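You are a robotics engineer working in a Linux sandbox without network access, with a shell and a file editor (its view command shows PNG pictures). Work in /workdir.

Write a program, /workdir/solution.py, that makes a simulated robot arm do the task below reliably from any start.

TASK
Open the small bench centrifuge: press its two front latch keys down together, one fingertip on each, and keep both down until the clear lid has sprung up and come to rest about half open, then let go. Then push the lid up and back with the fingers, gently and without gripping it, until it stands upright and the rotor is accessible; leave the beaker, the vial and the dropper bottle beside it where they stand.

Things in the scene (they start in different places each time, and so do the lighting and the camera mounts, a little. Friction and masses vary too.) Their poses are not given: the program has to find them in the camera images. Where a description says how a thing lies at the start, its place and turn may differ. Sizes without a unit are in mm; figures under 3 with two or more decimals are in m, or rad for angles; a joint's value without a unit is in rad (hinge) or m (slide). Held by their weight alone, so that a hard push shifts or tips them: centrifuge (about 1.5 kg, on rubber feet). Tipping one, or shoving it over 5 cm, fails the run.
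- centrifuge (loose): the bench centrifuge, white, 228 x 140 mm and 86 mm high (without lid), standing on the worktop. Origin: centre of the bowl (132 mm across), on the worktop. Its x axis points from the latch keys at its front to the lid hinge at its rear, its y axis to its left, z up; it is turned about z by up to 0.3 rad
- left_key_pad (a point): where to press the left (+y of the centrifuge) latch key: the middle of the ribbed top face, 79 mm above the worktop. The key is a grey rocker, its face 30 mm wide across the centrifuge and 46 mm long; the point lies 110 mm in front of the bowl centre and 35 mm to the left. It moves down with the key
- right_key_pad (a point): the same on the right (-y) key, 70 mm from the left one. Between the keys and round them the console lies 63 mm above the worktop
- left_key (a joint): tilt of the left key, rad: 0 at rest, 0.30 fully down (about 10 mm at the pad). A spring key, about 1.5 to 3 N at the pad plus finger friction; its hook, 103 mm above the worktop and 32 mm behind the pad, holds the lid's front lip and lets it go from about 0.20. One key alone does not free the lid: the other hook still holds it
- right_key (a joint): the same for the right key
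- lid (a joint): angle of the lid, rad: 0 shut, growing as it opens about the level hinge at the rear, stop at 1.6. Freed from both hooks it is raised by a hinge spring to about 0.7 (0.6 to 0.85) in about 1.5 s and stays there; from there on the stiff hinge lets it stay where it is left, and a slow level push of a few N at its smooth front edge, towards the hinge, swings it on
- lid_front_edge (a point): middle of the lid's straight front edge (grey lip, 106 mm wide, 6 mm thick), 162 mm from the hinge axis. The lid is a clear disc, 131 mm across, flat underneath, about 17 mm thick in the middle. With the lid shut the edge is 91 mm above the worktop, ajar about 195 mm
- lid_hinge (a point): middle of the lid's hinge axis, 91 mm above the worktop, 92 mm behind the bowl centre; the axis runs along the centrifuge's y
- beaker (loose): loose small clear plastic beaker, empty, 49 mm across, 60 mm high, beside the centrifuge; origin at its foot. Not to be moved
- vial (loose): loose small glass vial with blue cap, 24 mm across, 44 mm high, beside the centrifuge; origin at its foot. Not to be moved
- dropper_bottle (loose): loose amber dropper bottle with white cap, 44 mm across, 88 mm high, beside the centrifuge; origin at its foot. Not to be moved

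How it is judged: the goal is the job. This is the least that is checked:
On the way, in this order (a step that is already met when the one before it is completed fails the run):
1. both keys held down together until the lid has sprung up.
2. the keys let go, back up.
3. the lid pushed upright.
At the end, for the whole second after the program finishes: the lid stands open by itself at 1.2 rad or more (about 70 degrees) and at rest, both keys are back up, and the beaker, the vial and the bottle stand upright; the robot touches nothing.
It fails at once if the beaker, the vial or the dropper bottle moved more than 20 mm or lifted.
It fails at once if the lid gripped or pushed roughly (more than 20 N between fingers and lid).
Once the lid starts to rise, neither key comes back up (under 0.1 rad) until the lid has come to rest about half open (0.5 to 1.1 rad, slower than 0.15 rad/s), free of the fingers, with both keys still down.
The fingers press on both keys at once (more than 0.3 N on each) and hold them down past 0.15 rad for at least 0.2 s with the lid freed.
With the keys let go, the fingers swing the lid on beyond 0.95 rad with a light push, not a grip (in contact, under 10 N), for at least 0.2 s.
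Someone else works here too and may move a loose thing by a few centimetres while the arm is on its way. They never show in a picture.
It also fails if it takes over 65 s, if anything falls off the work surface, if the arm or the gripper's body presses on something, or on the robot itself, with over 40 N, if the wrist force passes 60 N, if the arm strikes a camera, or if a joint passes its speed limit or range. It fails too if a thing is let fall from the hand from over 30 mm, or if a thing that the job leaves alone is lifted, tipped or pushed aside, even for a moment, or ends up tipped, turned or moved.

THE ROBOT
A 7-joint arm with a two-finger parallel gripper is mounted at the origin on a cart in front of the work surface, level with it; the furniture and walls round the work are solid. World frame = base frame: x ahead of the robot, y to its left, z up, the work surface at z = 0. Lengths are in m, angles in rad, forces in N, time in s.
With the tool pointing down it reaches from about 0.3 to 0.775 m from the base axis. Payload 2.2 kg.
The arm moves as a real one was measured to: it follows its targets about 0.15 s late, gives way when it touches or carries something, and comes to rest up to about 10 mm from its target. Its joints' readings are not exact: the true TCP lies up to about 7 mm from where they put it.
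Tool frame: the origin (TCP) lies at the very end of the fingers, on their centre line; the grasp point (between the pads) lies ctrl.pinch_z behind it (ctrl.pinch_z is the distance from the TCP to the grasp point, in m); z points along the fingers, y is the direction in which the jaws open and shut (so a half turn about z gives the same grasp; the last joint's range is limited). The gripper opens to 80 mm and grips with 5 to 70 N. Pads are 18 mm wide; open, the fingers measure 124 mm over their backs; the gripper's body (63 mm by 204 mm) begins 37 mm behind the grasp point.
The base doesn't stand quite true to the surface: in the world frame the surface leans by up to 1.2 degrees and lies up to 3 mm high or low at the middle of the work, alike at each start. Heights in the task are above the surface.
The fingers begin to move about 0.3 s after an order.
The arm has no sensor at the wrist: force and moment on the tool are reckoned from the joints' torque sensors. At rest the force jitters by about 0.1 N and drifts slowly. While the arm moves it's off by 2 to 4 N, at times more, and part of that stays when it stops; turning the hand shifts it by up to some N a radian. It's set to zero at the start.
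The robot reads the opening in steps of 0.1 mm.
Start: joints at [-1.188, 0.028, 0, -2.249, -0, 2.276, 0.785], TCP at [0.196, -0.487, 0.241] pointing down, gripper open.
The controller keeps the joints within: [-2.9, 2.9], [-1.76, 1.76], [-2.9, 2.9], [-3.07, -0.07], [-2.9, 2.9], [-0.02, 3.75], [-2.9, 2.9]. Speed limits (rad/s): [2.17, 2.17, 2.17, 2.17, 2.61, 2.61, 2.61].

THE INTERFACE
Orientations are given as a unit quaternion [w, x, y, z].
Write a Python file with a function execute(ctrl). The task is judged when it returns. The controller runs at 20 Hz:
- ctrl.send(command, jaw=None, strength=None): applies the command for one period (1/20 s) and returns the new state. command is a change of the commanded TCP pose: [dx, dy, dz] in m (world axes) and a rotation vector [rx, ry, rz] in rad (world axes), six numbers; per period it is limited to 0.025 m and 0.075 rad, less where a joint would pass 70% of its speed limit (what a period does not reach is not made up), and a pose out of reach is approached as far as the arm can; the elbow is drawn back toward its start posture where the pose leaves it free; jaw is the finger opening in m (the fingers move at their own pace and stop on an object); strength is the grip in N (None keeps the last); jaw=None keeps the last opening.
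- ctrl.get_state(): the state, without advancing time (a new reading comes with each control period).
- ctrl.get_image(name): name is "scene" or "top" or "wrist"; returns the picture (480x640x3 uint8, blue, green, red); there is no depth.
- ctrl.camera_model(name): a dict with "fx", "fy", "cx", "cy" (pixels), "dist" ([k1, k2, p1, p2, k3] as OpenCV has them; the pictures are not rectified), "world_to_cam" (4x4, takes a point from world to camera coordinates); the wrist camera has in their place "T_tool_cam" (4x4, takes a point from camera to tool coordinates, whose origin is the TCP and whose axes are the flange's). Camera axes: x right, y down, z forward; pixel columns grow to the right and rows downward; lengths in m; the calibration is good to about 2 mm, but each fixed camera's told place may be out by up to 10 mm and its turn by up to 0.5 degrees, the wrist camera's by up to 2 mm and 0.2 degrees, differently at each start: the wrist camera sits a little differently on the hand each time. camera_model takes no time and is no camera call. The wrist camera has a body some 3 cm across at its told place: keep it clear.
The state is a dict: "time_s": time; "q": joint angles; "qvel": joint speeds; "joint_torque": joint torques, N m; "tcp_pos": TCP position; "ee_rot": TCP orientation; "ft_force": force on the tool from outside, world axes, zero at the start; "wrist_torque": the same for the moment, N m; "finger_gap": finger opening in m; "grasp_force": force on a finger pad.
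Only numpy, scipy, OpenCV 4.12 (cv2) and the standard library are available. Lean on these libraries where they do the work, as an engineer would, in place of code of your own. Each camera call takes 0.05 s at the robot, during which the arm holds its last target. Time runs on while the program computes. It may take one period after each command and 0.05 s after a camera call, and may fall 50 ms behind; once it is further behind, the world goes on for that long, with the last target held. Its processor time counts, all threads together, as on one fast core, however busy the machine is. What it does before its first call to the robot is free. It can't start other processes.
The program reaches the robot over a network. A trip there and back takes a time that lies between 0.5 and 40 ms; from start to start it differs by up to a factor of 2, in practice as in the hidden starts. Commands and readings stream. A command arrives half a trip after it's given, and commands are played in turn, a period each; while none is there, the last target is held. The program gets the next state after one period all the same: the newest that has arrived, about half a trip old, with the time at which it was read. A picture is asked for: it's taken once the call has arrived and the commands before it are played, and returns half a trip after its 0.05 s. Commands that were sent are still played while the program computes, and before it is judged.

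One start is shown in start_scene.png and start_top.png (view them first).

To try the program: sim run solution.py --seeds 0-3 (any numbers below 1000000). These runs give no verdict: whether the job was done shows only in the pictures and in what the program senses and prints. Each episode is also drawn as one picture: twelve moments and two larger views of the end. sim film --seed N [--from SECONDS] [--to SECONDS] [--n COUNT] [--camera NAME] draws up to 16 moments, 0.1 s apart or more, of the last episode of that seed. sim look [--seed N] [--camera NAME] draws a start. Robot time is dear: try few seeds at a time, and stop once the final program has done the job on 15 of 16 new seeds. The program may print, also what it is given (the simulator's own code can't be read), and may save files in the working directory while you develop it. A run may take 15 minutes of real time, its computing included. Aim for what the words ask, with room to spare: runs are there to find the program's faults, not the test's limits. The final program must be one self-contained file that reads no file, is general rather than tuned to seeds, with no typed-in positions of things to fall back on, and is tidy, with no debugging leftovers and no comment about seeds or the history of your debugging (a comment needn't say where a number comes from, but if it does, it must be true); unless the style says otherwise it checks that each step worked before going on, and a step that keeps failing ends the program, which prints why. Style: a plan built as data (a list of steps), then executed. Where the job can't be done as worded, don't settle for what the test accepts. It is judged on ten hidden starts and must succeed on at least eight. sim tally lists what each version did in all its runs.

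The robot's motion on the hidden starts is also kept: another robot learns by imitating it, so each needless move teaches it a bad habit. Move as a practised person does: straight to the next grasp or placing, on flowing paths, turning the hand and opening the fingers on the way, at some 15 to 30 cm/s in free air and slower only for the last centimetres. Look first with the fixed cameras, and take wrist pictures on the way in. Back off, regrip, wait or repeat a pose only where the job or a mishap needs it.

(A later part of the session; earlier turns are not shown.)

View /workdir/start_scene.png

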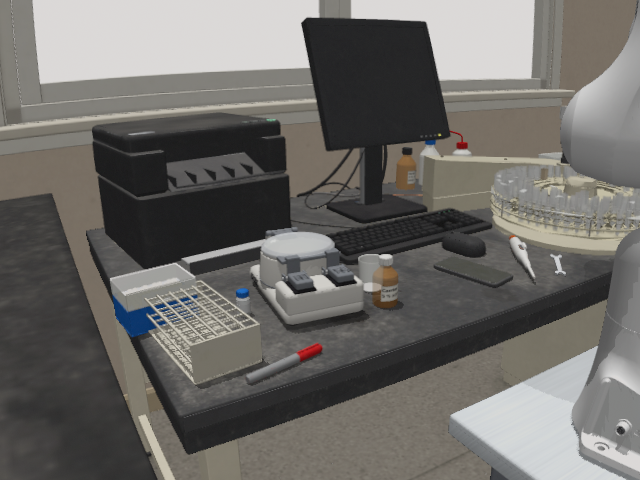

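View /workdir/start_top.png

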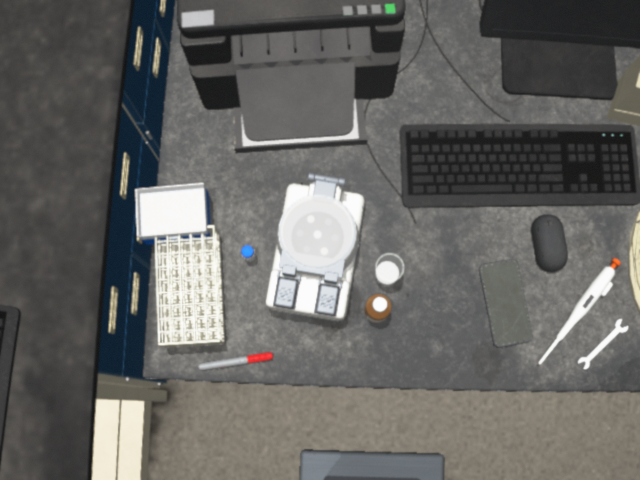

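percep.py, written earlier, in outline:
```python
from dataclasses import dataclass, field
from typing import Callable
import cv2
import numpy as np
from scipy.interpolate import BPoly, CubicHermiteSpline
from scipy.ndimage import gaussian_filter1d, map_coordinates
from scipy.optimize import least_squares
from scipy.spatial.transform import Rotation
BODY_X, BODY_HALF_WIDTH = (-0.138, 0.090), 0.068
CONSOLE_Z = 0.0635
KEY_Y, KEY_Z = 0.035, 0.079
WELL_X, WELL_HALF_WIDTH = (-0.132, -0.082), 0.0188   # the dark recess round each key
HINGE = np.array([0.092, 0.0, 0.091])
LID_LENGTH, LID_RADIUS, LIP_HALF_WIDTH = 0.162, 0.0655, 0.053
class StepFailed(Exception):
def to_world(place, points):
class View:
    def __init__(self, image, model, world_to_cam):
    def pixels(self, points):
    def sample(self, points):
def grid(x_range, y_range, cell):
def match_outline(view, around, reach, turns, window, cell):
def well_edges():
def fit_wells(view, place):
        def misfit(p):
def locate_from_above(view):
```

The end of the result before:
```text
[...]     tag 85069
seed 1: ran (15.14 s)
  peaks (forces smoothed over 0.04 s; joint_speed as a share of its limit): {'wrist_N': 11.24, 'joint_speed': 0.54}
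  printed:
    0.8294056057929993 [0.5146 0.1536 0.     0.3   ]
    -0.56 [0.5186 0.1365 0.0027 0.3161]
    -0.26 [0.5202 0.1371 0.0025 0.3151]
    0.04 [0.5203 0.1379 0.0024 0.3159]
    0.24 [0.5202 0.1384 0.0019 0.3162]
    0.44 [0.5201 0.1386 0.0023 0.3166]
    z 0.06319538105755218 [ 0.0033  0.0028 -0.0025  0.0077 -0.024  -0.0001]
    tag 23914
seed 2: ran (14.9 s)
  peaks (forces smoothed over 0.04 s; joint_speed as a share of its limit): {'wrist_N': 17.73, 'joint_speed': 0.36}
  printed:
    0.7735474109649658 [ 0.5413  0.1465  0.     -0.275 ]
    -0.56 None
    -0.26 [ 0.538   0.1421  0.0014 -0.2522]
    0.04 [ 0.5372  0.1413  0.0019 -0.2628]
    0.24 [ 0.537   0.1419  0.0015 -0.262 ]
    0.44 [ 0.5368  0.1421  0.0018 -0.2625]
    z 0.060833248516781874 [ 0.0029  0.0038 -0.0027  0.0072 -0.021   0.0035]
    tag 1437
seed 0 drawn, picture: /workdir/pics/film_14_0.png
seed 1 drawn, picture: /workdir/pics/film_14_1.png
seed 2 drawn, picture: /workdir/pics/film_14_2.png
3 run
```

```bash
cd /workdir; cat > v5.py <<'E'
import pickle,sys,cv2,numpy as np
from percep import *
import matplotlib
E
python3 -c "import matplotlib" ; cat > v5.py <<'E'
import pickle,sys,cv2,numpy as np
from percep import *
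np.set_printoptions(precision=1,suppress=True,linewidth=200)
rows=[];r2=[]
for k,tag in enumerate(sys.argv[1:]):
    d=pickle.load(open(f'data/run_{tag}.pkl','rb'));pl=d['note']['place'];Rz=Rotation.from_euler('z',pl[3]).as_matrix()
    if k<2:
      for i,(s,c) in enumerate(d['log']):
        if s['time_s']>4.0 and (s['time_s']<6.8 or i%3==0):print(round(s['time_s'],2),(s['tcp_pos']-pl[:3])@Rz*1000,s['ft_force']@Rz,s['wrist_torque']@Rz*100,round(s['finger_gap'],4))
    tops=[p[2] for p in d['pics'] if p[0]=='top']
    rows.append(np.hstack([cv2.resize(tops[i][120:300,240:400],None,fx=1.5,fy=1.5,interpolation=2) for i in(0,1,2,3,4,6,10,11)]))
    o=[p[2] for p in d['pics'] if p[0]!='top'][-6:]
    r2.append(o)
cv2.imwrite('T.png',np.vstack(rows))
cv2.imwrite('S.png',np.vstack([np.hstack(r2[0][0::2]),np.hstack(r2[0][1::2]),np.hstack(r2[1][1::2])]))
E
python3 v5.py 85069 23914 1437
```

View /workdir/T.png

View /workdir/S.png

View /workdir/pics/film_14_0.png

```text
4.05 [-110.5   -0.8  105.6] [ 1.7 -4.5  0.3] [-83.2  -8.3   4.2] 0.06
4.1 [-110.7   -0.7  103.4] [ 2.3 -5.1  0.6] [-93.7 -20.    5.3] 0.06
4.15 [-110.9   -0.6  101.3] [ 2.8 -4.4  1.2] [-87.2 -32.    8.8] 0.06
4.26 [-111.4   -0.4   96.6] [ 5.4 -6.   0.4] [-109.7  -70.8   17.3] 0.06
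4.31 [-111.7   -0.2   94.7] [ 4.5 -5.9 -1.4] [-100.8  -54.1   14.5] 0.06
4.36 [-112.    -0.1   93.3] [ 3.  -6.6 -2. ] [-110.9  -27.8    6.7] 0.06
4.41 [-112.     0.    92.2] [ 2.3 -6.5 -2. ] [-109.1  -15.3    2.8] 0.06
4.46 [-112.1    0.1   91.1] [ 3.6 -6.6 -0.6] [-114.1  -40.3    8.5] 0.06
4.51 [-112.2    0.1   90.1] [ 3.4 -7.   0.4] [-126.6  -37.9    8.1] 0.06
4.56 [-112.2    0.1   89.1] [ 3.3 -6.5  0.5] [-119.5  -35.6    7.5] 0.06
4.61 [-112.3    0.1   88. ] [ 2.2 -6.6  0.8] [-120.9  -18.2    2.5] 0.06
4.66 [-112.5    0.1   86.7] [ 2.1 -7.   0.4] [-126.6  -14.6    2. ] 0.06
4.71 [-112.7    0.1   85.4] [ 2.6 -6.2  1.7] [-118.3  -26.4    5.6] 0.06
4.76 [-112.9    0.    84. ] [ 3.2 -6.6 -0.2] [-117.9  -34.     7.2] 0.06
4.81 [-113.1   -0.    82.5] [ 2.2 -6.6  0.5] [-119.2  -17.9    3.4] 0.06
4.86 [-113.2   -0.2   81. ] [ 2.7 -7.2  0.1] [-128.1  -27.2    5.3] 0.06
4.91 [-113.4   -0.2   79.5] [ 2.1 -6.5  1.6] [-114.7  -13.2    3.6] 0.06
4.96 [-113.5   -0.2   78.3] [ 0.  -6.6  1.7] [-114.9   23.7    0.8] 0.06
5.01 [-113.8   -0.1   77.3] [ 0.3 -7.2  1.7] [-127.9   17.6    0.4] 0.06
5.06 [-114.    -0.1   76.3] [ 1.2 -7.1  2.9] [-130.6    1.6    6.7] 0.06
5.11 [-114.2   -0.1   75.2] [ 0.1 -7.5  3.3] [-135.9   20.6    3. ] 0.06
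5.16 [-114.4   -0.1   74.1] [-0.3 -8.1  3.8] [-148.6   26.2    2.6] 0.06
5.21 [-114.6   -0.    72.9] [-0.9 -8.6  5.3] [-166.2   34.    -3.4] 0.06
5.26 [-114.8   -0.1   71.9] [-0.8 -8.9  6.4] [-170.9   30.8   -2.2] 0.06
5.31 [-114.9   -0.    71.1] [-0.3 -8.   5.5] [-151.1   21.     1.2] 0.06
5.36 [-115.    -0.    70.5] [-1.3 -7.8  6.1] [-147.9   38.5   -2. ] 0.06
5.41 [-115.1    0.    70. ] [-1.3 -7.7  6.5] [-149.7   37.8   -2. ] 0.06
5.46 [-115.1    0.    69.6] [-1.3 -8.5  6.6] [-156.8   38.1   -2.2] 0.06
5.51 [-115.1   -0.    69.2] [-1.1 -8.2  6.2] [-152.7   36.5   -1.7] 0.06
5.56 [-115.1    0.    68.9] [-3.  -9.  10.3] [-184.6   62.5  -10.3] 0.06
5.61 [-115.2    0.    68.8] [-3.  -8.9 10.5] [-186.5   59.4  -11. ] 0.06
5.66 [-115.2    0.    68.8] [-2.9 -9.  10.4] [-187.1   61.1  -11. ] 0.06
5.71 [-115.2    0.    68.8] [-2.8 -9.3 11. ] [-189.7   56.9  -12.6] 0.06
5.76 [-115.2    0.    68.7] [-3.2 -9.1 11.9] [-186.8   60.4  -15.2] 0.06
5.87 [-115.2    0.    68.6] [-3.7 -8.9 13.7] [-186.8   62.9  -18.5] 0.06
5.92 [-115.2    0.    68.6] [-3.7 -9.5 14. ] [-197.    64.5  -21.2] 0.06
5.97 [-115.2    0.    68.6] [-4.1 -9.7 14.5] [-198.3   69.3  -22.6] 0.06
6.02 [-115.2    0.    68.6] [-4.5 -9.3 14.6] [-192.1   75.5  -24.3] 0.06
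6.13 [-115.2    0.    68.6] [-4.9 -9.4 14.9] [-190.8   82.4  -29.7] 0.06
6.18 [-115.2    0.    68.6] [-4.9 -9.3 15.2] [-188.5   81.4  -30.5] 0.06
6.23 [-115.2    0.    68.5] [-4.9 -9.6 15.4] [-192.1   81.   -29.4] 0.06
6.28 [-115.2    0.    68.5] [-5.  -9.5 15.2] [-191.7   81.5  -25. ] 0.06
6.4 [-115.2    0.1   68.5] [-4.7 -9.9 16. ] [-198.9   74.5  -11. ] 0.06
6.45 [-115.2    0.1   68.5] [-4.9 -9.8 16.2] [-200.1   77.4   -9.6] 0.06
6.5 [-115.2    0.1   68.5] [-4.9 -9.9 16.5] [-203.6   78.9   -6.2] 0.06
6.55 [-115.2    0.1   68.5] [ -4.9 -10.1  16.6] [-206.2   79.4   -1.2] 0.06
6.66 [-115.2    0.1   68.5] [ -5.  -10.1  16.9] [-207.4   77.4   11.2] 0.06
6.71 [-115.2    0.2   68.5] [ -5.1 -10.1  16.7] [-205.1   78.7   13.6] 0.06
6.76 [-115.2    0.2   68.5] [ -5.3 -10.1  17. ] [-204.3   83.1   14.1] 0.06
6.81 [-115.2    0.2   68.5] [ -5.4 -10.3  17.1] [-207.7   86.1   14.7] 0.06
7.02 [-115.2    0.2   68.5] [ -6.  -10.5  17.9] [-213.6   93.1   12.4] 0.06
7.23 [-115.2    0.2   68.4] [ -6.3 -10.5  18.9] [-215.7   97.1   11.7] 0.06
7.44 [-115.2    0.2   68.4] [ -6.4 -11.   19.2] [-224.8   97.9   11.4] 0.06
7.59 [-115.2    0.2   68.4] [ -6.3 -10.8  19.4] [-222.1   96.4   12.2] 0.06
7.8 [-115.2    0.3   68.4] [ -6.2 -10.5  19.5] [-218.9   94.8   12.8] 0.06
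8.01 [-115.3    0.3   68.4] [ -6.2 -10.7  19.8] [-222.8   93.4   13.2] 0.06
8.22 [-115.2    0.3   68.5] [ -6.1 -10.8  19.9] [-224.2   92.    13.1] 0.06
8.38 [-115.2    0.3   68.5] [ -6.1 -10.7  19.7] [-225.7   93.    12.9] 0.06
8.64 [-115.2    0.3   68.5] [ -6.3 -10.8  19.5] [-225.4   95.2   12.7] 0.06
8.79 [-115.     0.4   68.9] [-4.5 -9.5 10.6] [-197.5   95.     7. ] 0.06
8.94 [-114.1    0.9   71.2] [ -5.2 -10.1   3.9] [-192.1  122.4  -14.4] 0.06
9.09 [-108.4    4.3   84.1] [ 1.4 -6.8 -1.8] [-117.2   -0.2   -2.6] 0.06
9.24 [-101.9    5.5  102.8] [ 1.6 -6.3 -0.5] [-115.5   -2.8   -2.1] 0.06
9.39 [-91.7   4.6 123. ] [ 1.2 -5.3 -2.4] [-90.3   3.1  -0.6] 0.06
9.54 [-75.5   1.2 139.6] [ 2.4 -7.3 -1.1] [-125.6  -11.8   -1.6] 0.06
9.69 [-60.6  -1.2 151.4] [ 3.2 -8.6 -1.3] [-147.8  -23.7   -1.1] 0.06
9.84 [-52.1  -0.2 160.7] [ 3.4 -6.5  0.2] [-116.7  -33.8    7.7] 0.06
9.99 [-45.4   1.3 170.7] [ 1.5 -8.6 -1. ] [-151.7   -2.4   -3.1] 0.06
10.14 [-37.6   0.8 182.3] [ 2.9 -4.3 -0.8] [-74.7 -26.2   8.4] 0.06
10.29 [-29.5  -0.1 192.8] [ 2.7 -6.6 -1.8] [-108.3  -21.     6.1] 0.06
10.44 [-20.9  -0.8 202.8] [ 1.3 -5.1 -2.1] [-84.5   2.9   0.9] 0.06
10.59 [-12.2  -1.8 213.2] [ 2.  -5.4 -1.1] [-94.4  -6.    3.5] 0.06
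10.74 [ -3.1  -2.9 222.8] [ 0.9 -5.4 -0.6] [-92.2   9.8   0.2] 0.06
10.89 [  8.1  -3.1 228.7] [-0.  -6.   0.8] [-110.8   24.3   -4.3] 0.06
11.04 [ 21.1  -2.7 232.8] [ 0.8 -7.  -0.6] [-122.7   11.8   -2.9] 0.06
11.19 [ 35.   -2.1 235.3] [-0.4 -6.9 -1.4] [-117.3   32.7   -9. ] 0.06
11.34 [ 49.2  -1.6 237. ] [-1.7 -6.3 -1.4] [-109.7   56.1  -14.4] 0.06
11.49 [ 62.   -1.3 237.9] [ 0.  -6.4 -1.2] [-109.6   26.8   -8.1] 0.06
11.64 [ 71.5  -0.7 237.7] [-0.3 -6.4  1. ] [-117.9   27.5   -8. ] 0.06
11.79 [ 76.8  -0.  237.1] [ 2.3 -6.5 -0.3] [-118.5  -10.5    2.2] 0.06
11.94 [ 78.2   0.6 236.7] [ 2.9 -6.2 -0.7] [-113.6  -25.4    7.7] 0.06
12.22 [ 78.1   0.9 236.8] [ 3.  -6.6 -1.4] [-113.7  -30.2    9. ] 0.06
12.37 [ 78.    1.1 236.8] [ 3.4 -6.6 -0.8] [-114.7  -33.2    7.9] 0.06
12.52 [ 75.8   3.8 236. ] [ 6.5 -6.2 -0.9] [-106.2  -84.7   18.4] 0.06
12.67 [ 58.3   8.  234. ] [ 5.8 -6.4 -2.6] [-104.8  -74.3   17.2] 0.06
12.82 [ 23.6  11.9 240.5] [ 5.1 -5.8 -0.7] [-103.8  -70.5   19. ] 0.06
12.97 [-16.8  12.8 249.8] [ 4.4 -6.7  0.5] [-121.2  -65.2   20.9] 0.06
13.12 [-50.3   9.9 255.7] [ 1.9 -5.4 -0.3] [-97.3 -29.5  14.4] 0.06
13.27 [-64.8   5.3 258.4] [ 2.8 -8.3 -1.8] [-136.3  -42.    14.9] 0.06
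13.42 [-66.4   4.3 257.7] [ 1.4 -7.2 -0.5] [-127.9  -13.9    6.4] 0.06
4.03 [-111.    -1.9  134.8] [-5.2  3.5  0.3] [  9.2  38.8 -12.6] 0.06
4.08 [-110.7   -1.3  131.2] [-2.6  5.1 -0.8] [ 13.5  22.2 -29.6] 0.06
4.18 [-110.8   -0.4  122.3] [-2.6  2.5  0.2] [  7.9  33.9 -12.4] 0.06
4.23 [-110.9   -0.2  118.6] [-2.9  2.2 -1.1] [  2.9  25.7 -10.6] 0.06
4.28 [-110.8   -0.2  115.4] [-3.9  4.1  0.4] [ 11.7  41.  -21. ] 0.06
4.33 [-110.7   -0.2  112.5] [-4.3  4.   0.3] [ 10.3  39.1 -19.5] 0.06
4.45 [-110.8   -0.1  105.7] [-4.4  1.8 -1.2] [-1.  30.2 -3.9] 0.06
4.5 [-110.9   -0.   103.1] [-3.4  1.  -0.2] [-2.  35.2  1.6] 0.06
4.55 [-110.9   -0.   101. ] [-3.2  3.  -0.8] [  3.5  28.2 -13.9] 0.06
4.6 [-110.9   -0.1   99.2] [-3.7  2.5  0.4] [  5.6  39.4 -10.4] 0.06
4.71 [-111.    -0.1   95.1] [-3.3  3.2 -0.5] [  5.6  31.3 -16.4] 0.06
4.76 [-111.1   -0.2   93.5] [-3.2  3.5  1. ] [ 11.7  44.  -18.7] 0.06
4.81 [-111.2   -0.2   92.3] [-2.4  3.7  1.3] [ 12.2  42.8 -22.1] 0.06
4.86 [-111.2   -0.3   91.2] [-2.3  2.6  2. ] [  9.2  45.1 -14.2] 0.06
4.91 [-111.2   -0.3   90.3] [-3.2  2.6  2.1] [  9.2  49.  -11.7] 0.06
4.96 [-111.3   -0.4   89.3] [-3.   1.9  1.3] [ 4.8 42.9 -7.7] 0.06
5.01 [-111.4   -0.4   88.2] [-3.1  1.9  1.5] [ 4.8 44.6 -6. ] 0.06
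5.06 [-111.6   -0.4   87.1] [-3.   2.6  1.7] [  7.6  44.9 -12.1] 0.06
5.11 [-111.9   -0.5   85.8] [-2.6  3.   2.5] [ 12.   50.1 -17.3] 0.06
5.16 [-112.1   -0.4   84.5] [-2.3  3.5  3.2] [ 15.4  55.6 -21.4] 0.06
5.21 [-112.3   -0.4   83.1] [-1.6  3.6  2.8] [ 16.3  49.3 -23.9] 0.06
5.26 [-112.5   -0.3   81.7] [-1.9  4.4  2.2] [ 16.9  44.6 -28. ] 0.06
5.31 [-112.7   -0.1   80.2] [-2.1  4.4  2.8] [ 18.1  46.1 -28.4] 0.06
5.36 [-112.8   -0.1   78.9] [-4.   3.4  4.4] [  8.7  76.1 -17.6] 0.06
5.41 [-113.1   -0.1   77.7] [-4.3  3.1  5.3] [ 17.4  82.3 -14. ] 0.06
5.46 [-113.4   -0.1   76.6] [-5.   2.8  5.3] [14.9 86.7 -9.1] 0.06
5.51 [-113.6   -0.1   75.5] [-5.1  3.   5.1] [ 15.9  85.2 -10.5] 0.06
5.56 [-113.7   -0.1   74.4] [-4.6  3.2  5. ] [ 17.2  81.8 -14.1] 0.06
5.61 [-113.9   -0.    73.2] [-6.2  3.8  5.4] [ 18.   86.2 -13.2] 0.06
5.66 [-114.1   -0.    72.1] [-7.5  3.9  6.4] [ 19.1 100.7 -15.5] 0.06
5.71 [-114.2    0.    71.3] [-7.5  3.5  6.6] [ 18.8 102.3 -10.8] 0.06
5.76 [-114.3   -0.    70.6] [-7.4  3.2  7.5] [ 20.7 109.7  -8.4] 0.06
5.81 [-114.4   -0.    70.1] [-7.8  2.8  7.3] [ 18.6 108.6  -3.6] 0.06
5.86 [-114.4    0.    69.7] [-7.9  2.8  7.4] [ 20.1 109.6  -3.9] 0.06
5.91 [-114.4    0.    69.2] [-7.8  3.9  7.4] [ 24.8 107.3 -11.7] 0.06
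5.96 [-114.5    0.    68.9] [-10.8   4.4  12.6] [ 39.5 146.   -8.5] 0.06
6.07 [-114.5    0.    69. ] [-9.5  4.2 10.8] [ 36.8 124.3  -8.2] 0.06
6.12 [-114.5    0.    69. ] [-9.5  4.1 10.6] [ 35.9 122.1  -7.7] 0.06
6.17 [-114.5    0.1   69. ] [-9.9  4.2 10.8] [ 37.9 125.1  -6. ] 0.06
6.22 [-114.5    0.1   69. ] [-9.8  4.4 10.7] [ 37.8 124.5  -8. ] 0.06
6.33 [-114.5    0.    69. ] [-9.9  4.7 10.7] [ 38.4 125.7  -7.3] 0.06
6.38 [-114.5    0.    69. ] [-10.    4.5  10.6] [ 38.7 125.5  -7. ] 0.06
6.43 [-114.5    0.    69. ] [-9.8  4.6 10.7] [ 38.5 125.6  -7. ] 0.06
6.48 [-114.5    0.    69. ] [-9.8  4.4 10.6] [ 38.  125.2  -6.6] 0.06
6.6 [-114.5    0.    69. ] [-9.7  4.5 10.6] [ 38.1 124.6  -7.3] 0.06
6.65 [-114.5    0.1   69. ] [-9.8  4.5 10.7] [ 39.  124.8  -6.3] 0.06
6.7 [-114.5    0.    69. ] [-9.8  4.5 10.7] [ 38.5 125.4  -6.9] 0.06
6.75 [-114.5    0.    69. ] [-9.8  4.5 10.7] [ 38.1 125.3  -5.3] 0.06
6.96 [-114.5    0.1   69. ] [-9.7  4.6 10.7] [ 38.7 124.4  -6.6] 0.06
7.17 [-114.5    0.    69. ] [-9.7  4.3 10.7] [ 38.5 124.4  -5.3] 0.06
7.38 [-114.5    0.1   69. ] [-9.7  4.4 10.8] [ 38.7 126.2  -3.3] 0.06
7.53 [-114.5    0.    69. ] [-9.9  4.5 10.6] [ 39.4 126.9  -4.2] 0.06
7.75 [-114.5    0.    69. ] [-9.8  4.3 10.9] [ 38.6 125.7  -3.1] 0.06
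7.96 [-114.5    0.    69. ] [-9.8  4.2 10.7] [ 39.  126.5  -1.5] 0.06
8.17 [-114.5    0.    69. ] [-9.7  4.4 11. ] [ 39.6 127.1  -1. ] 0.06
8.32 [-114.5    0.1   69. ] [-9.8  4.3 11. ] [ 38.6 127.8  -0.7] 0.06
8.53 [-114.5    0.1   69. ] [-9.8  4.3 11.1] [ 38.  127.5  -1.3] 0.06
8.8 [-114.5    0.    69. ] [-9.9  4.4 10.9] [ 39.3 128.4  -0.1] 0.06
8.95 [-114.5    0.    69. ] [-9.8  4.4 11.1] [ 39.4 129.    0.4] 0.06
9.1 [-114.    -0.    69.9] [-13.1   3.8   6.9] [ 37.6 213.6   4.9] 0.06
9.25 [-111.1   -0.4   77.3] [-6.3  3.8  0.4] [ 10.8  84.2 -15. ] 0.06
9.4 [-103.9   -1.2   94.5] [-4.5  3.7 -3.2] [  3.4  26.2 -15.6] 0.06
9.55 [-94.5  -1.6 115.5] [-3.1  3.8 -1. ] [  7.2  34.  -20.8] 0.06
9.7 [-80.6  -0.7 135. ] [-2.8  3.8 -0.2] [  8.5  34.1 -20.6] 0.06
9.85 [-65.9   0.7 148.7] [-4.8  2.5 -1.6] [-0.7 27.6 -3.9] 0.06
10.0 [-55.6   1.3 158.7] [-3.9  2.4 -2.8] [-4.6 17.3 -5.7] 0.06
10.15 [-47.6   1.3 167.5] [-2.3  2.  -0.2] [ 0.6 33.  -8.3] 0.06
10.3 [-39.7   1.4 178.2] [-2.8  2.7 -2.7] [ -3.2  12.6 -11.5] 0.06
10.45 [-32.    1.4 189.2] [-2.8  3.3  0.1] [  5.1  42.5 -15.9] 0.06
10.6 [-23.9   1.3 199.4] [-2.2  3.4 -3.4] [ -1.2  15.9 -21.4] 0.06
10.75 [-15.6   1.1 210.2] [-3.8  1.5 -2. ] [-5.4 34.  -1.8] 0.06
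10.9 [ -7.1   1.1 220.5] [-2.7  2.4 -1.5] [ -1.5  33.6 -13.1] 0.06
11.05 [  3.5   0.8 227.3] [-3.8  3.5 -0.8] [  1.4  46.7 -20.5] 0.06
11.2 [ 16.4   0.6 231.7] [-6.5  1.7  0.7] [-5.7 66.9 -4.9] 0.06
11.35 [ 30.3   0.6 234.6] [-4.3  2.4 -0.9] [ -4.2  48.2 -15.1] 0.06
11.5 [ 44.5   0.5 236.5] [-4.5  1.6  0.6] [-4.  59.8 -8.5] 0.06
11.65 [ 58.1   0.4 237.8] [-5.1  1.6 -0.6] [-7.6 50.2 -6.7] 0.06
11.8 [ 68.9   0.3 237.9] [-6.6  2.4 -1.3] [-5.9 49.1 -8. ] 0.06
11.95 [ 75.8   0.2 237.4] [-5.   1.2 -0.1] [-6.5 49.3 -0.9] 0.06
12.1 [ 78.5   0.1 236.9] [-5.1  0.8  0.6] [-5.6 54.5  2. ] 0.06
12.25 [ 78.7   0.1 236.9] [-4.8  1.1  0.3] [-3.8 51.5 -0. ] 0.06
12.52 [ 78.7   0.2 236.9] [-5.   1.2  0.8] [-1.3 54.1  0.4] 0.06
12.67 [ 78.2   0.1 236.6] [-3.6  2.3  1.9] [ 6.9 41.7 -6.5] 0.06
12.82 [ 68.3  -0.6 233.2] [ 0.1  2.6 -1.3] [  1.9   5.3 -16.5] 0.06
12.97 [ 39.6  -1.3 236.5] [-0.7  2.8 -1.1] [  1.6  10.9 -17.9] 0.06
13.12 [  1.6  -1.4 246.1] [-2.2  2.2 -1.1] [ -2.   13.5 -10.1] 0.06
13.27 [-35.2  -1.2 253.2] [-1.2  3.1  0. ] [  4.9  25.9 -20.7] 0.06
13.42 [-58.1  -0.8 257.2] [-3.1  2.5  0.8] [  5.8  40.  -14. ] 0.06
13.57 [-64.1  -0.4 258.1] [-0.8  3.3  0.5] [  8.9  23.3 -23.8] 0.06
Traceback (most recent call last):
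  File "<string>", line 1, in <module>
    import matplotlib
ModuleNotFoundError: No module named 'matplotlib'
```

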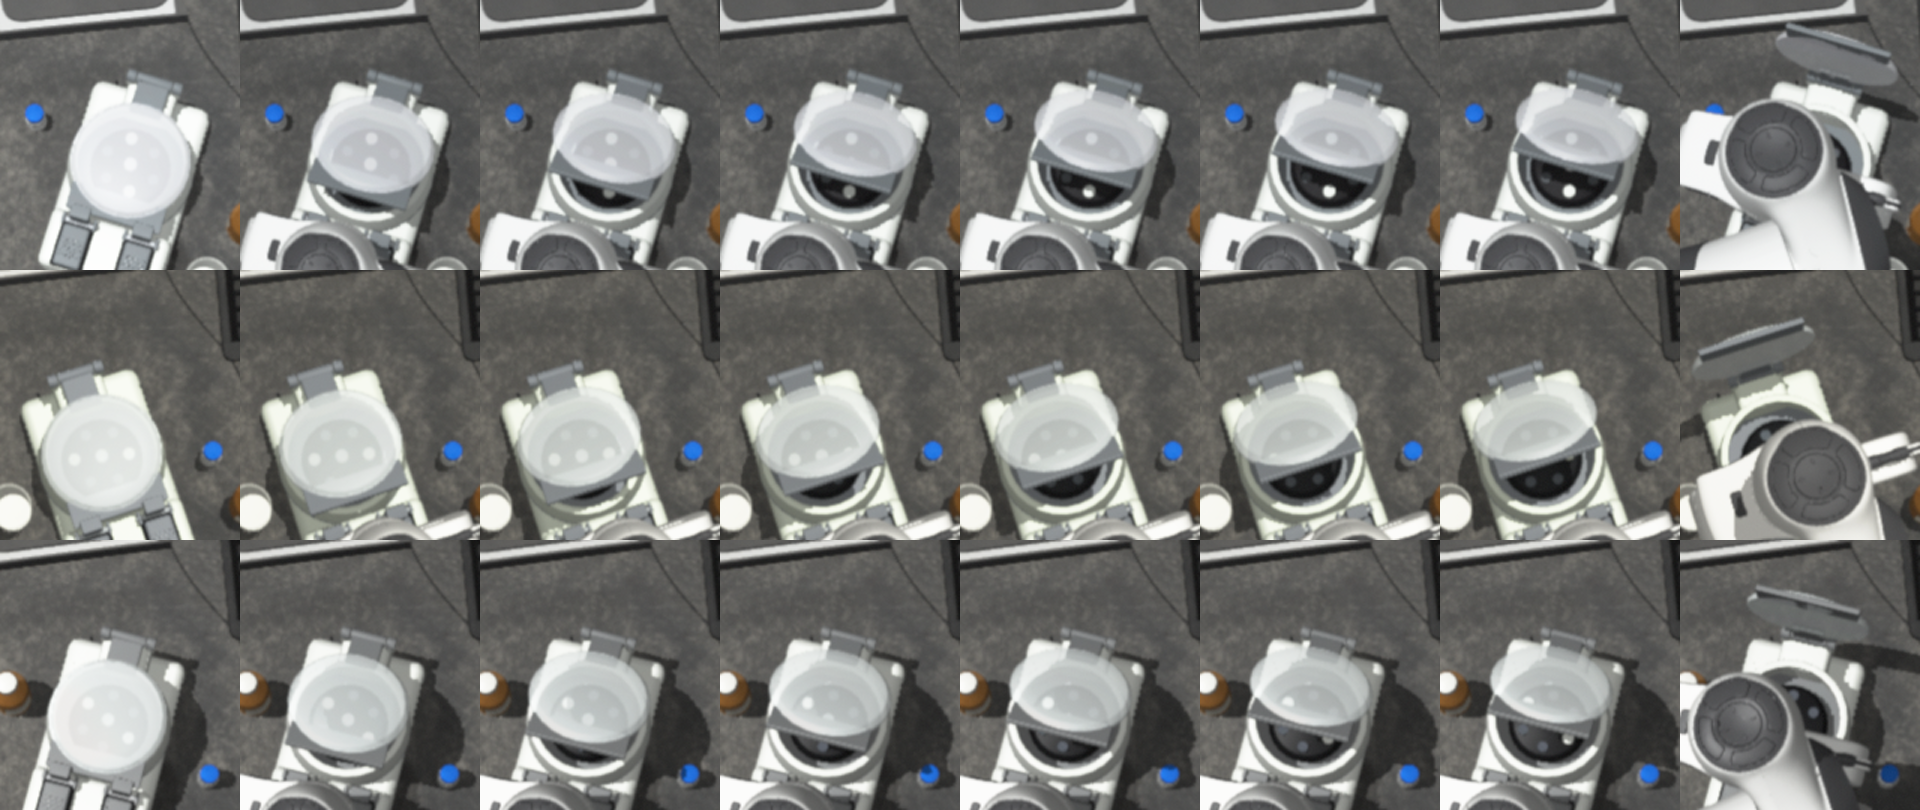

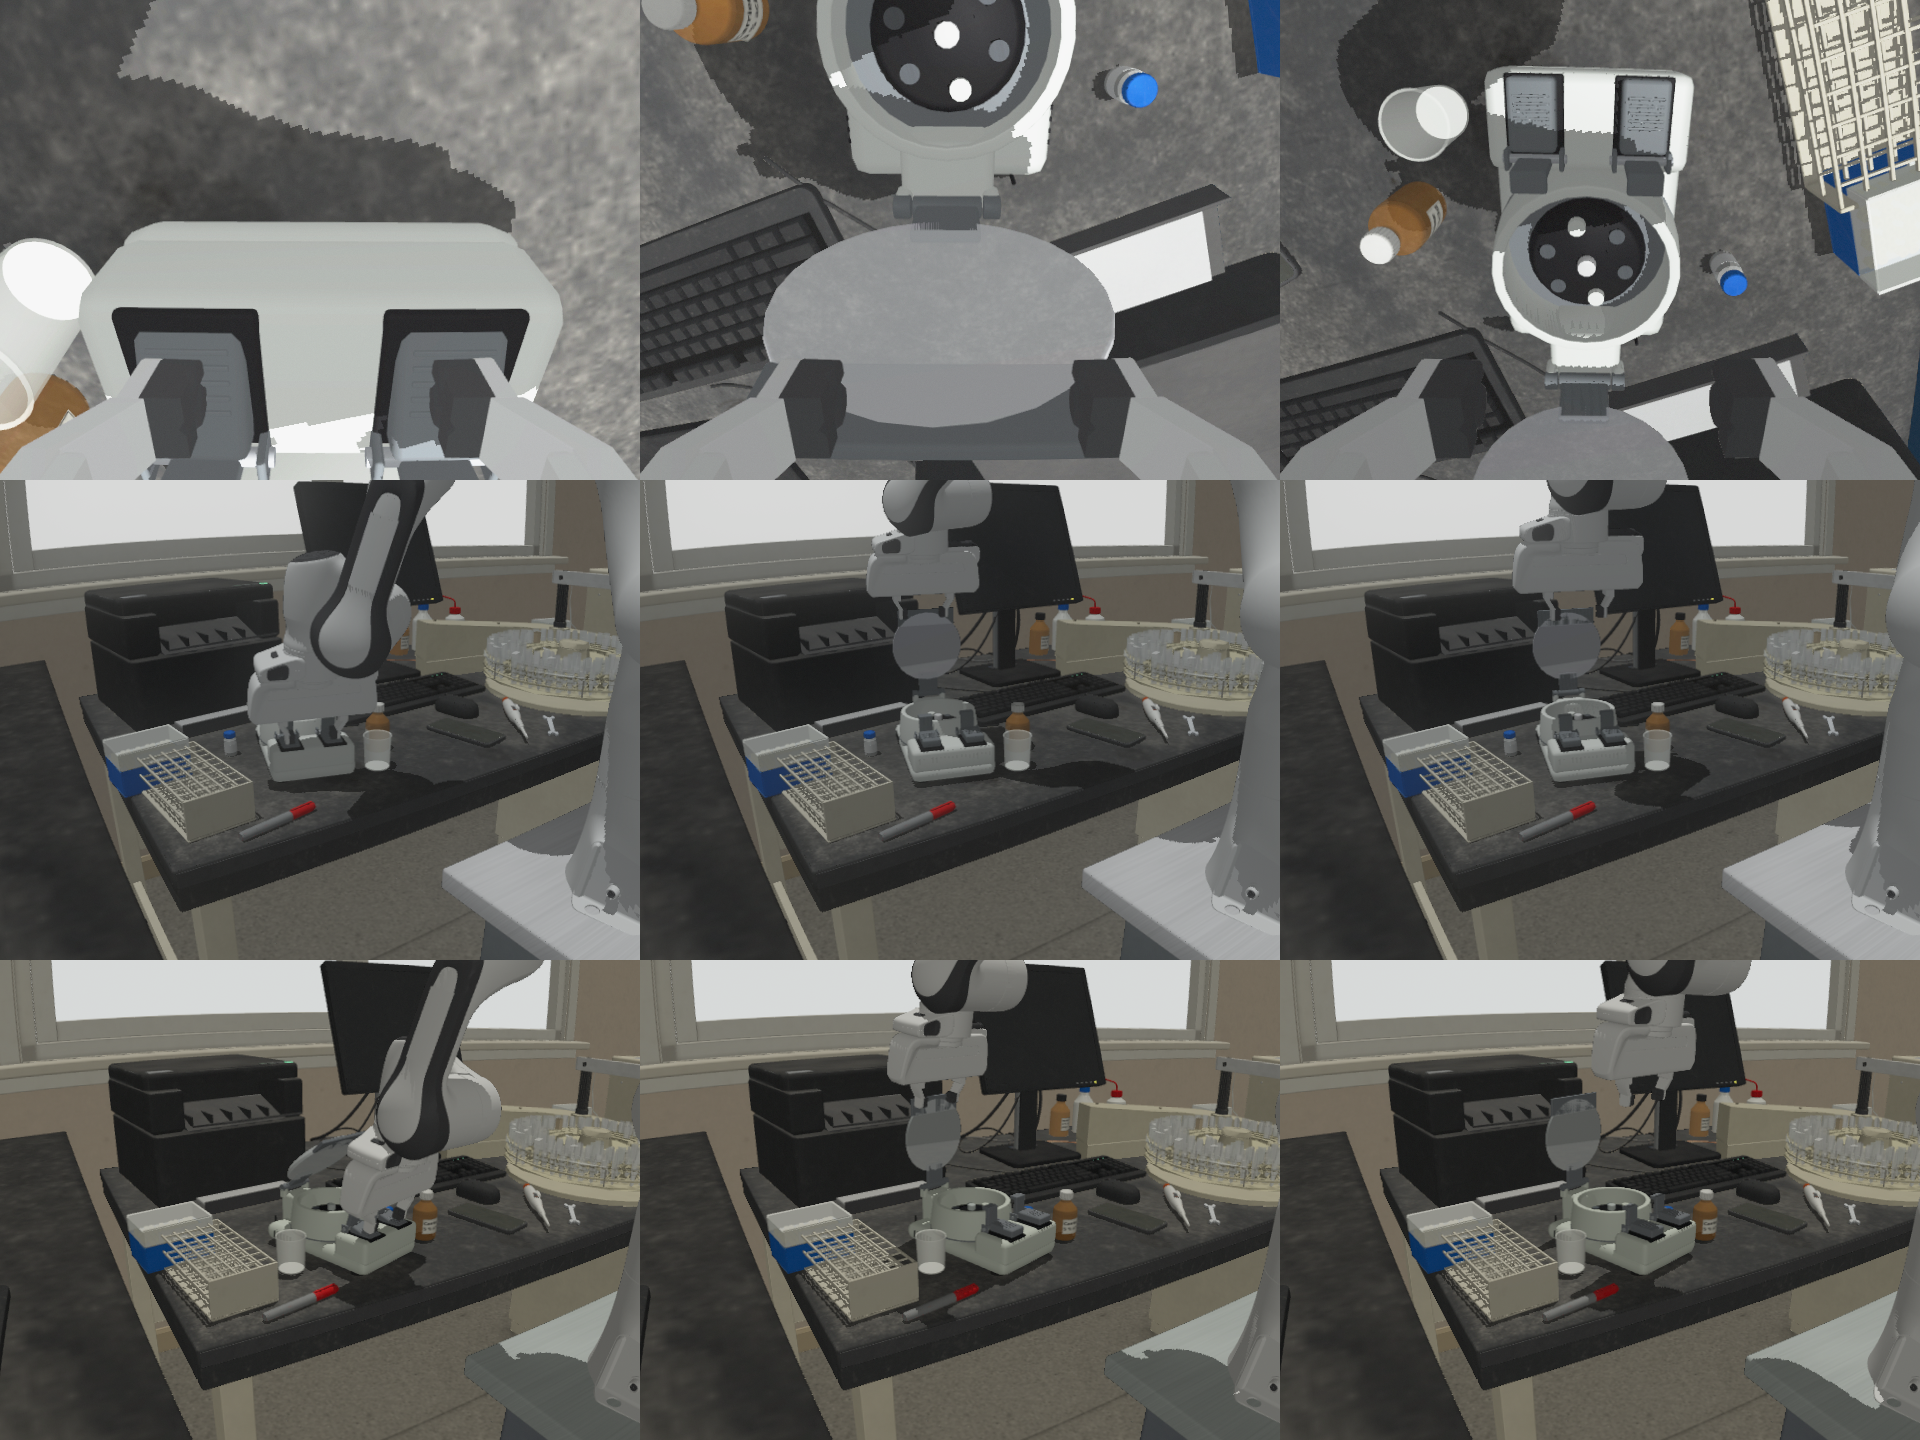

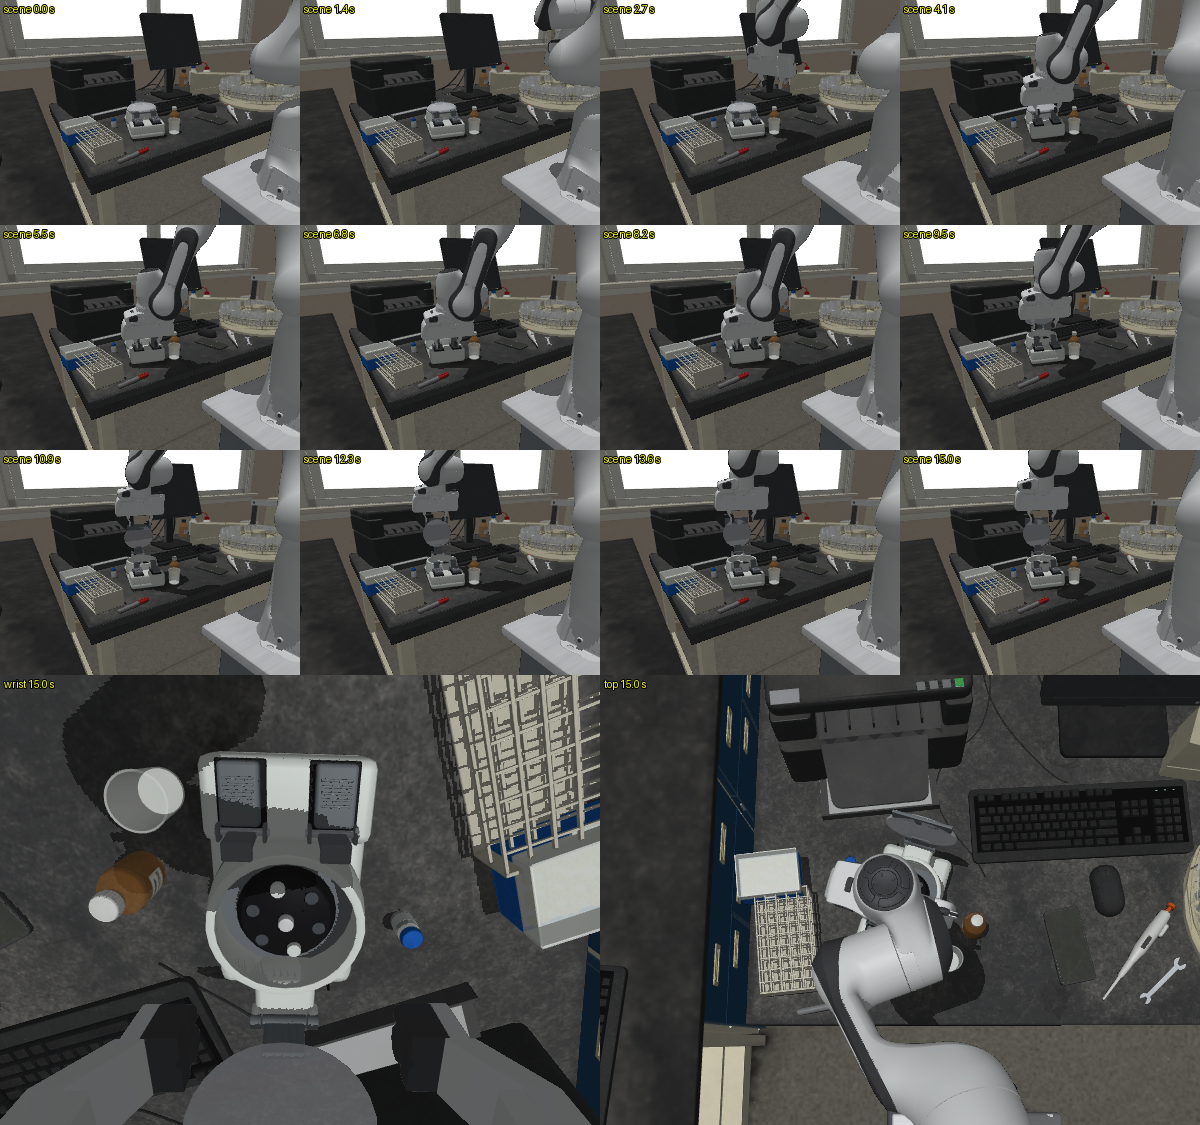

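```bash
cd /workdir; cat > lid.py <<'E'


def lid_points(angles, along, across):
    """Points of the lid, `along` from its hinge and `across` it, for each angle (first axis)."""
    angles = np.asarray(angles)[..., None]
    x, y, z = np.broadcast_arrays(-np.cos(angles) * along, across, np.sin(angles) * along)
    return HINGE + np.stack([x, y, z], axis=-1)


def lid_angle_from_above(view, place):
    """Angle of the lid ajar, from where its lip ends the dark inside of the bowl; 0 if shut."""
    angles = np.arange(0.25, 1.2, 0.002)
    lip = to_world(place, lid_points(angles, LID_LENGTH, np.linspace(-0.025, 0.025, 21)))
    behind = to_world(place, [0.003, 0, 0]) - place[:3]
    step = np.log((view.sample(lip + behind) + 10) / (view.sample(lip - behind) + 10))
    contrast = gaussian_filter1d(np.median(step, axis=1), 4)
    LOG.append(contrast.max())
    return angles[contrast.argmax()] if contrast.max() > 0.5 else 0.0


def lid_angle_from_wrist(view, place):
    """Angle at which the rim of the lid's disc lies best on the edges in the picture."""
    angles = np.arange(0.5, 1.7, 0.005)
    round_rim = np.linspace(-1.7, 1.7, 70)
    round_rim = round_rim[abs(round_rim) > 0.4]   # leaves out the hinge

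    def rim(radius):
        along, across = HINGE[0] - radius * np.cos(round_rim), radius * np.sin(round_rim)
        return np.log(view.sample(to_world(place, lid_points(angles, along, across))) + 10)

    contrast = np.minimum(abs(rim(LID_RADIUS - 0.001) - rim(LID_RADIUS + 0.001)), 0.25).mean(1)
    LOG.append(contrast[::8])
    return angles[gaussian_filter1d(contrast, 2).argmax()]
E
cat percep.py lid.py > pl.py; echo "LOG=[]" >> pl.py
cat > t2.py <<'E'
from pl import *
import pickle,sys
np.set_printoptions(precision=2,suppress=True,linewidth=220)
O=[]
for tag in sys.argv[1:]:
    d=pickle.load(open(f'data/run_{tag}.pkl','rb'));pl=d['note']['place'];m=d['cams']['top']
    print([(round(p[1]['time_s'],2),round(float(lid_angle_from_above(View(p[2],m,m['world_to_cam']),pl)),3),round(float(LOG[-1]),2)) for p in d['pics'] if p[0]=='top'])
    print('q5',min(s['q'][4] for s,c in d['log']),max(s['q'][4] for s,c in d['log']))
    m=d['cams']['wrist'];row=[]
    for n,s,im,_ in [p for p in d['pics'] if p[0]=='wrist'][-2:]:
      T=np.eye(4);T[:3,:3]=Rotation.from_quat(s['ee_rot'],scalar_first=True).as_matrix();T[:3,3]=s['tcp_pos']
      v=View(im,m,np.linalg.inv(T@m['T_tool_cam']));p2=locate_from_wrist(v,pl)
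      a=lid_angle_from_wrist(v,pl);print(a,LOG[-1],None if p2 is None else ((p2-pl)*1000,lid_angle_from_wrist(v,p2)))
      r=np.linspace(0,6.28,70);im=im.copy()
      for u in np.r_[v.pixels(to_world(pl,lid_points(a,.092-.0655*np.cos(r),.0655*np.sin(r)))),v.pixels(to_world(pl,lid_points(a,.162,np.linspace(-.053,.053,20))))]:cv2.circle(im,tuple(u.round().astype(int)),1,(0,0,255),-1)
      row.append(im)
    O.append(np.vstack(row))
cv2.imwrite('T.png',np.hstack(O))
E
python3 t2.py 85069 23914 1437
```

View /workdir/T.png

```text
[(0.0, 0.0, 0.15), (5.76, 0.45, 1.27), (6.02, 0.548, 1.16), (6.28, 0.616, 1.03), (6.55, 0.656, 1.19), (6.81, 0.682, 1.22), (7.07, 0.698, 1.23), (7.33, 0.708, 1.23), (7.59, 0.716, 1.22), (7.85, 0.72, 1.23), (8.11, 0.722, 1.23), (13.58, 0.0, 0.45)]
q5 -0.42846909688991547 0.016495906183009477
1.4600000000000009 [0.04 0.05 0.05 0.06 0.07 0.07 0.05 0.05 0.04 0.03 0.03 0.02 0.03 0.05 0.05 0.05 0.04 0.05 0.05 0.07 0.06 0.05 0.04 0.05 0.12 0.01 0.02 0.04 0.05 0.03] None
1.4400000000000008 [0.08 0.1  0.06 0.07 0.06 0.11 0.05 0.04 0.05 0.06 0.05 0.04 0.03 0.04 0.03 0.04 0.05 0.05 0.05 0.06 0.05 0.04 0.05 0.12 0.12 0.02 0.03 0.04 0.08 0.07] (array([ 0.68, -5.17,  0.66, -9.31]), np.float64(1.4600000000000009))
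[(0.0, 0.0, 0.07), (5.96, 0.0, 0.35), (6.22, 0.422, 0.58), (6.48, 0.5, 0.91), (6.75, 0.572, 1.0), (7.01, 0.61, 1.12), (7.27, 0.632, 1.18), (7.53, 0.65, 1.18), (7.8, 0.658, 1.18), (8.06, 0.666, 1.16), (8.32, 0.668, 1.15), (13.78, 0.884, 0.66)]
q5 -0.049441989401176174 0.045853265043823435
1.4450000000000007 [0.04 0.05 0.06 0.07 0.07 0.05 0.04 0.05 0.04 0.04 0.03 0.04 0.04 0.03 0.03 0.04 0.04 0.03 0.03 0.04 0.04 0.04 0.04 0.05 0.07 0.02 0.03 0.03 0.03 0.03] None
1.4000000000000008 [0.03 0.03 0.03 0.03 0.03 0.03 0.02 0.03 0.03 0.03 0.04 0.04 0.04 0.04 0.04 0.04 0.04 0.03 0.03 0.05 0.04 0.05 0.13 0.12 0.02 0.03 0.05 0.05 0.05 0.05] (array([ 1.36, -4.79,  0.17, -4.19]), np.float64(1.515000000000001))
[(0.0, 0.0, 0.24), (5.72, 0.0, 0.47), (5.98, 0.544, 0.95), (6.24, 0.502, 0.52), (6.51, 0.66, 0.56), (6.77, 0.684, 0.54), (7.03, 0.502, 0.54), (7.29, 0.504, 0.51), (7.56, 0.504, 0.53), (7.82, 0.502, 0.54), (8.08, 0.502, 0.54), (13.54, 1.146, 0.64)]
q5 -0.47481435343946554 0.02771349833868008
1.4700000000000009 [0.11 0.07 0.05 0.06 0.07 0.08 0.06 0.05 0.05 0.04 0.03 0.04 0.03 0.03 0.03 0.04 0.04 0.05 0.04 0.06 0.03 0.04 0.05 0.06 0.1  0.02 0.03 0.04 0.03 0.03] None
1.4600000000000009 [0.03 0.03 0.03 0.03 0.04 0.05 0.06 0.05 0.06 0.06 0.05 0.05 0.05 0.05 0.05 0.05 0.04 0.05 0.05 0.07 0.07 0.06 0.06 0.07 0.14 0.04 0.05 0.06 0.08 0.07] (array([ 0.89, -4.01,  1.11, -6.46]), np.float64(1.4650000000000007))
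```

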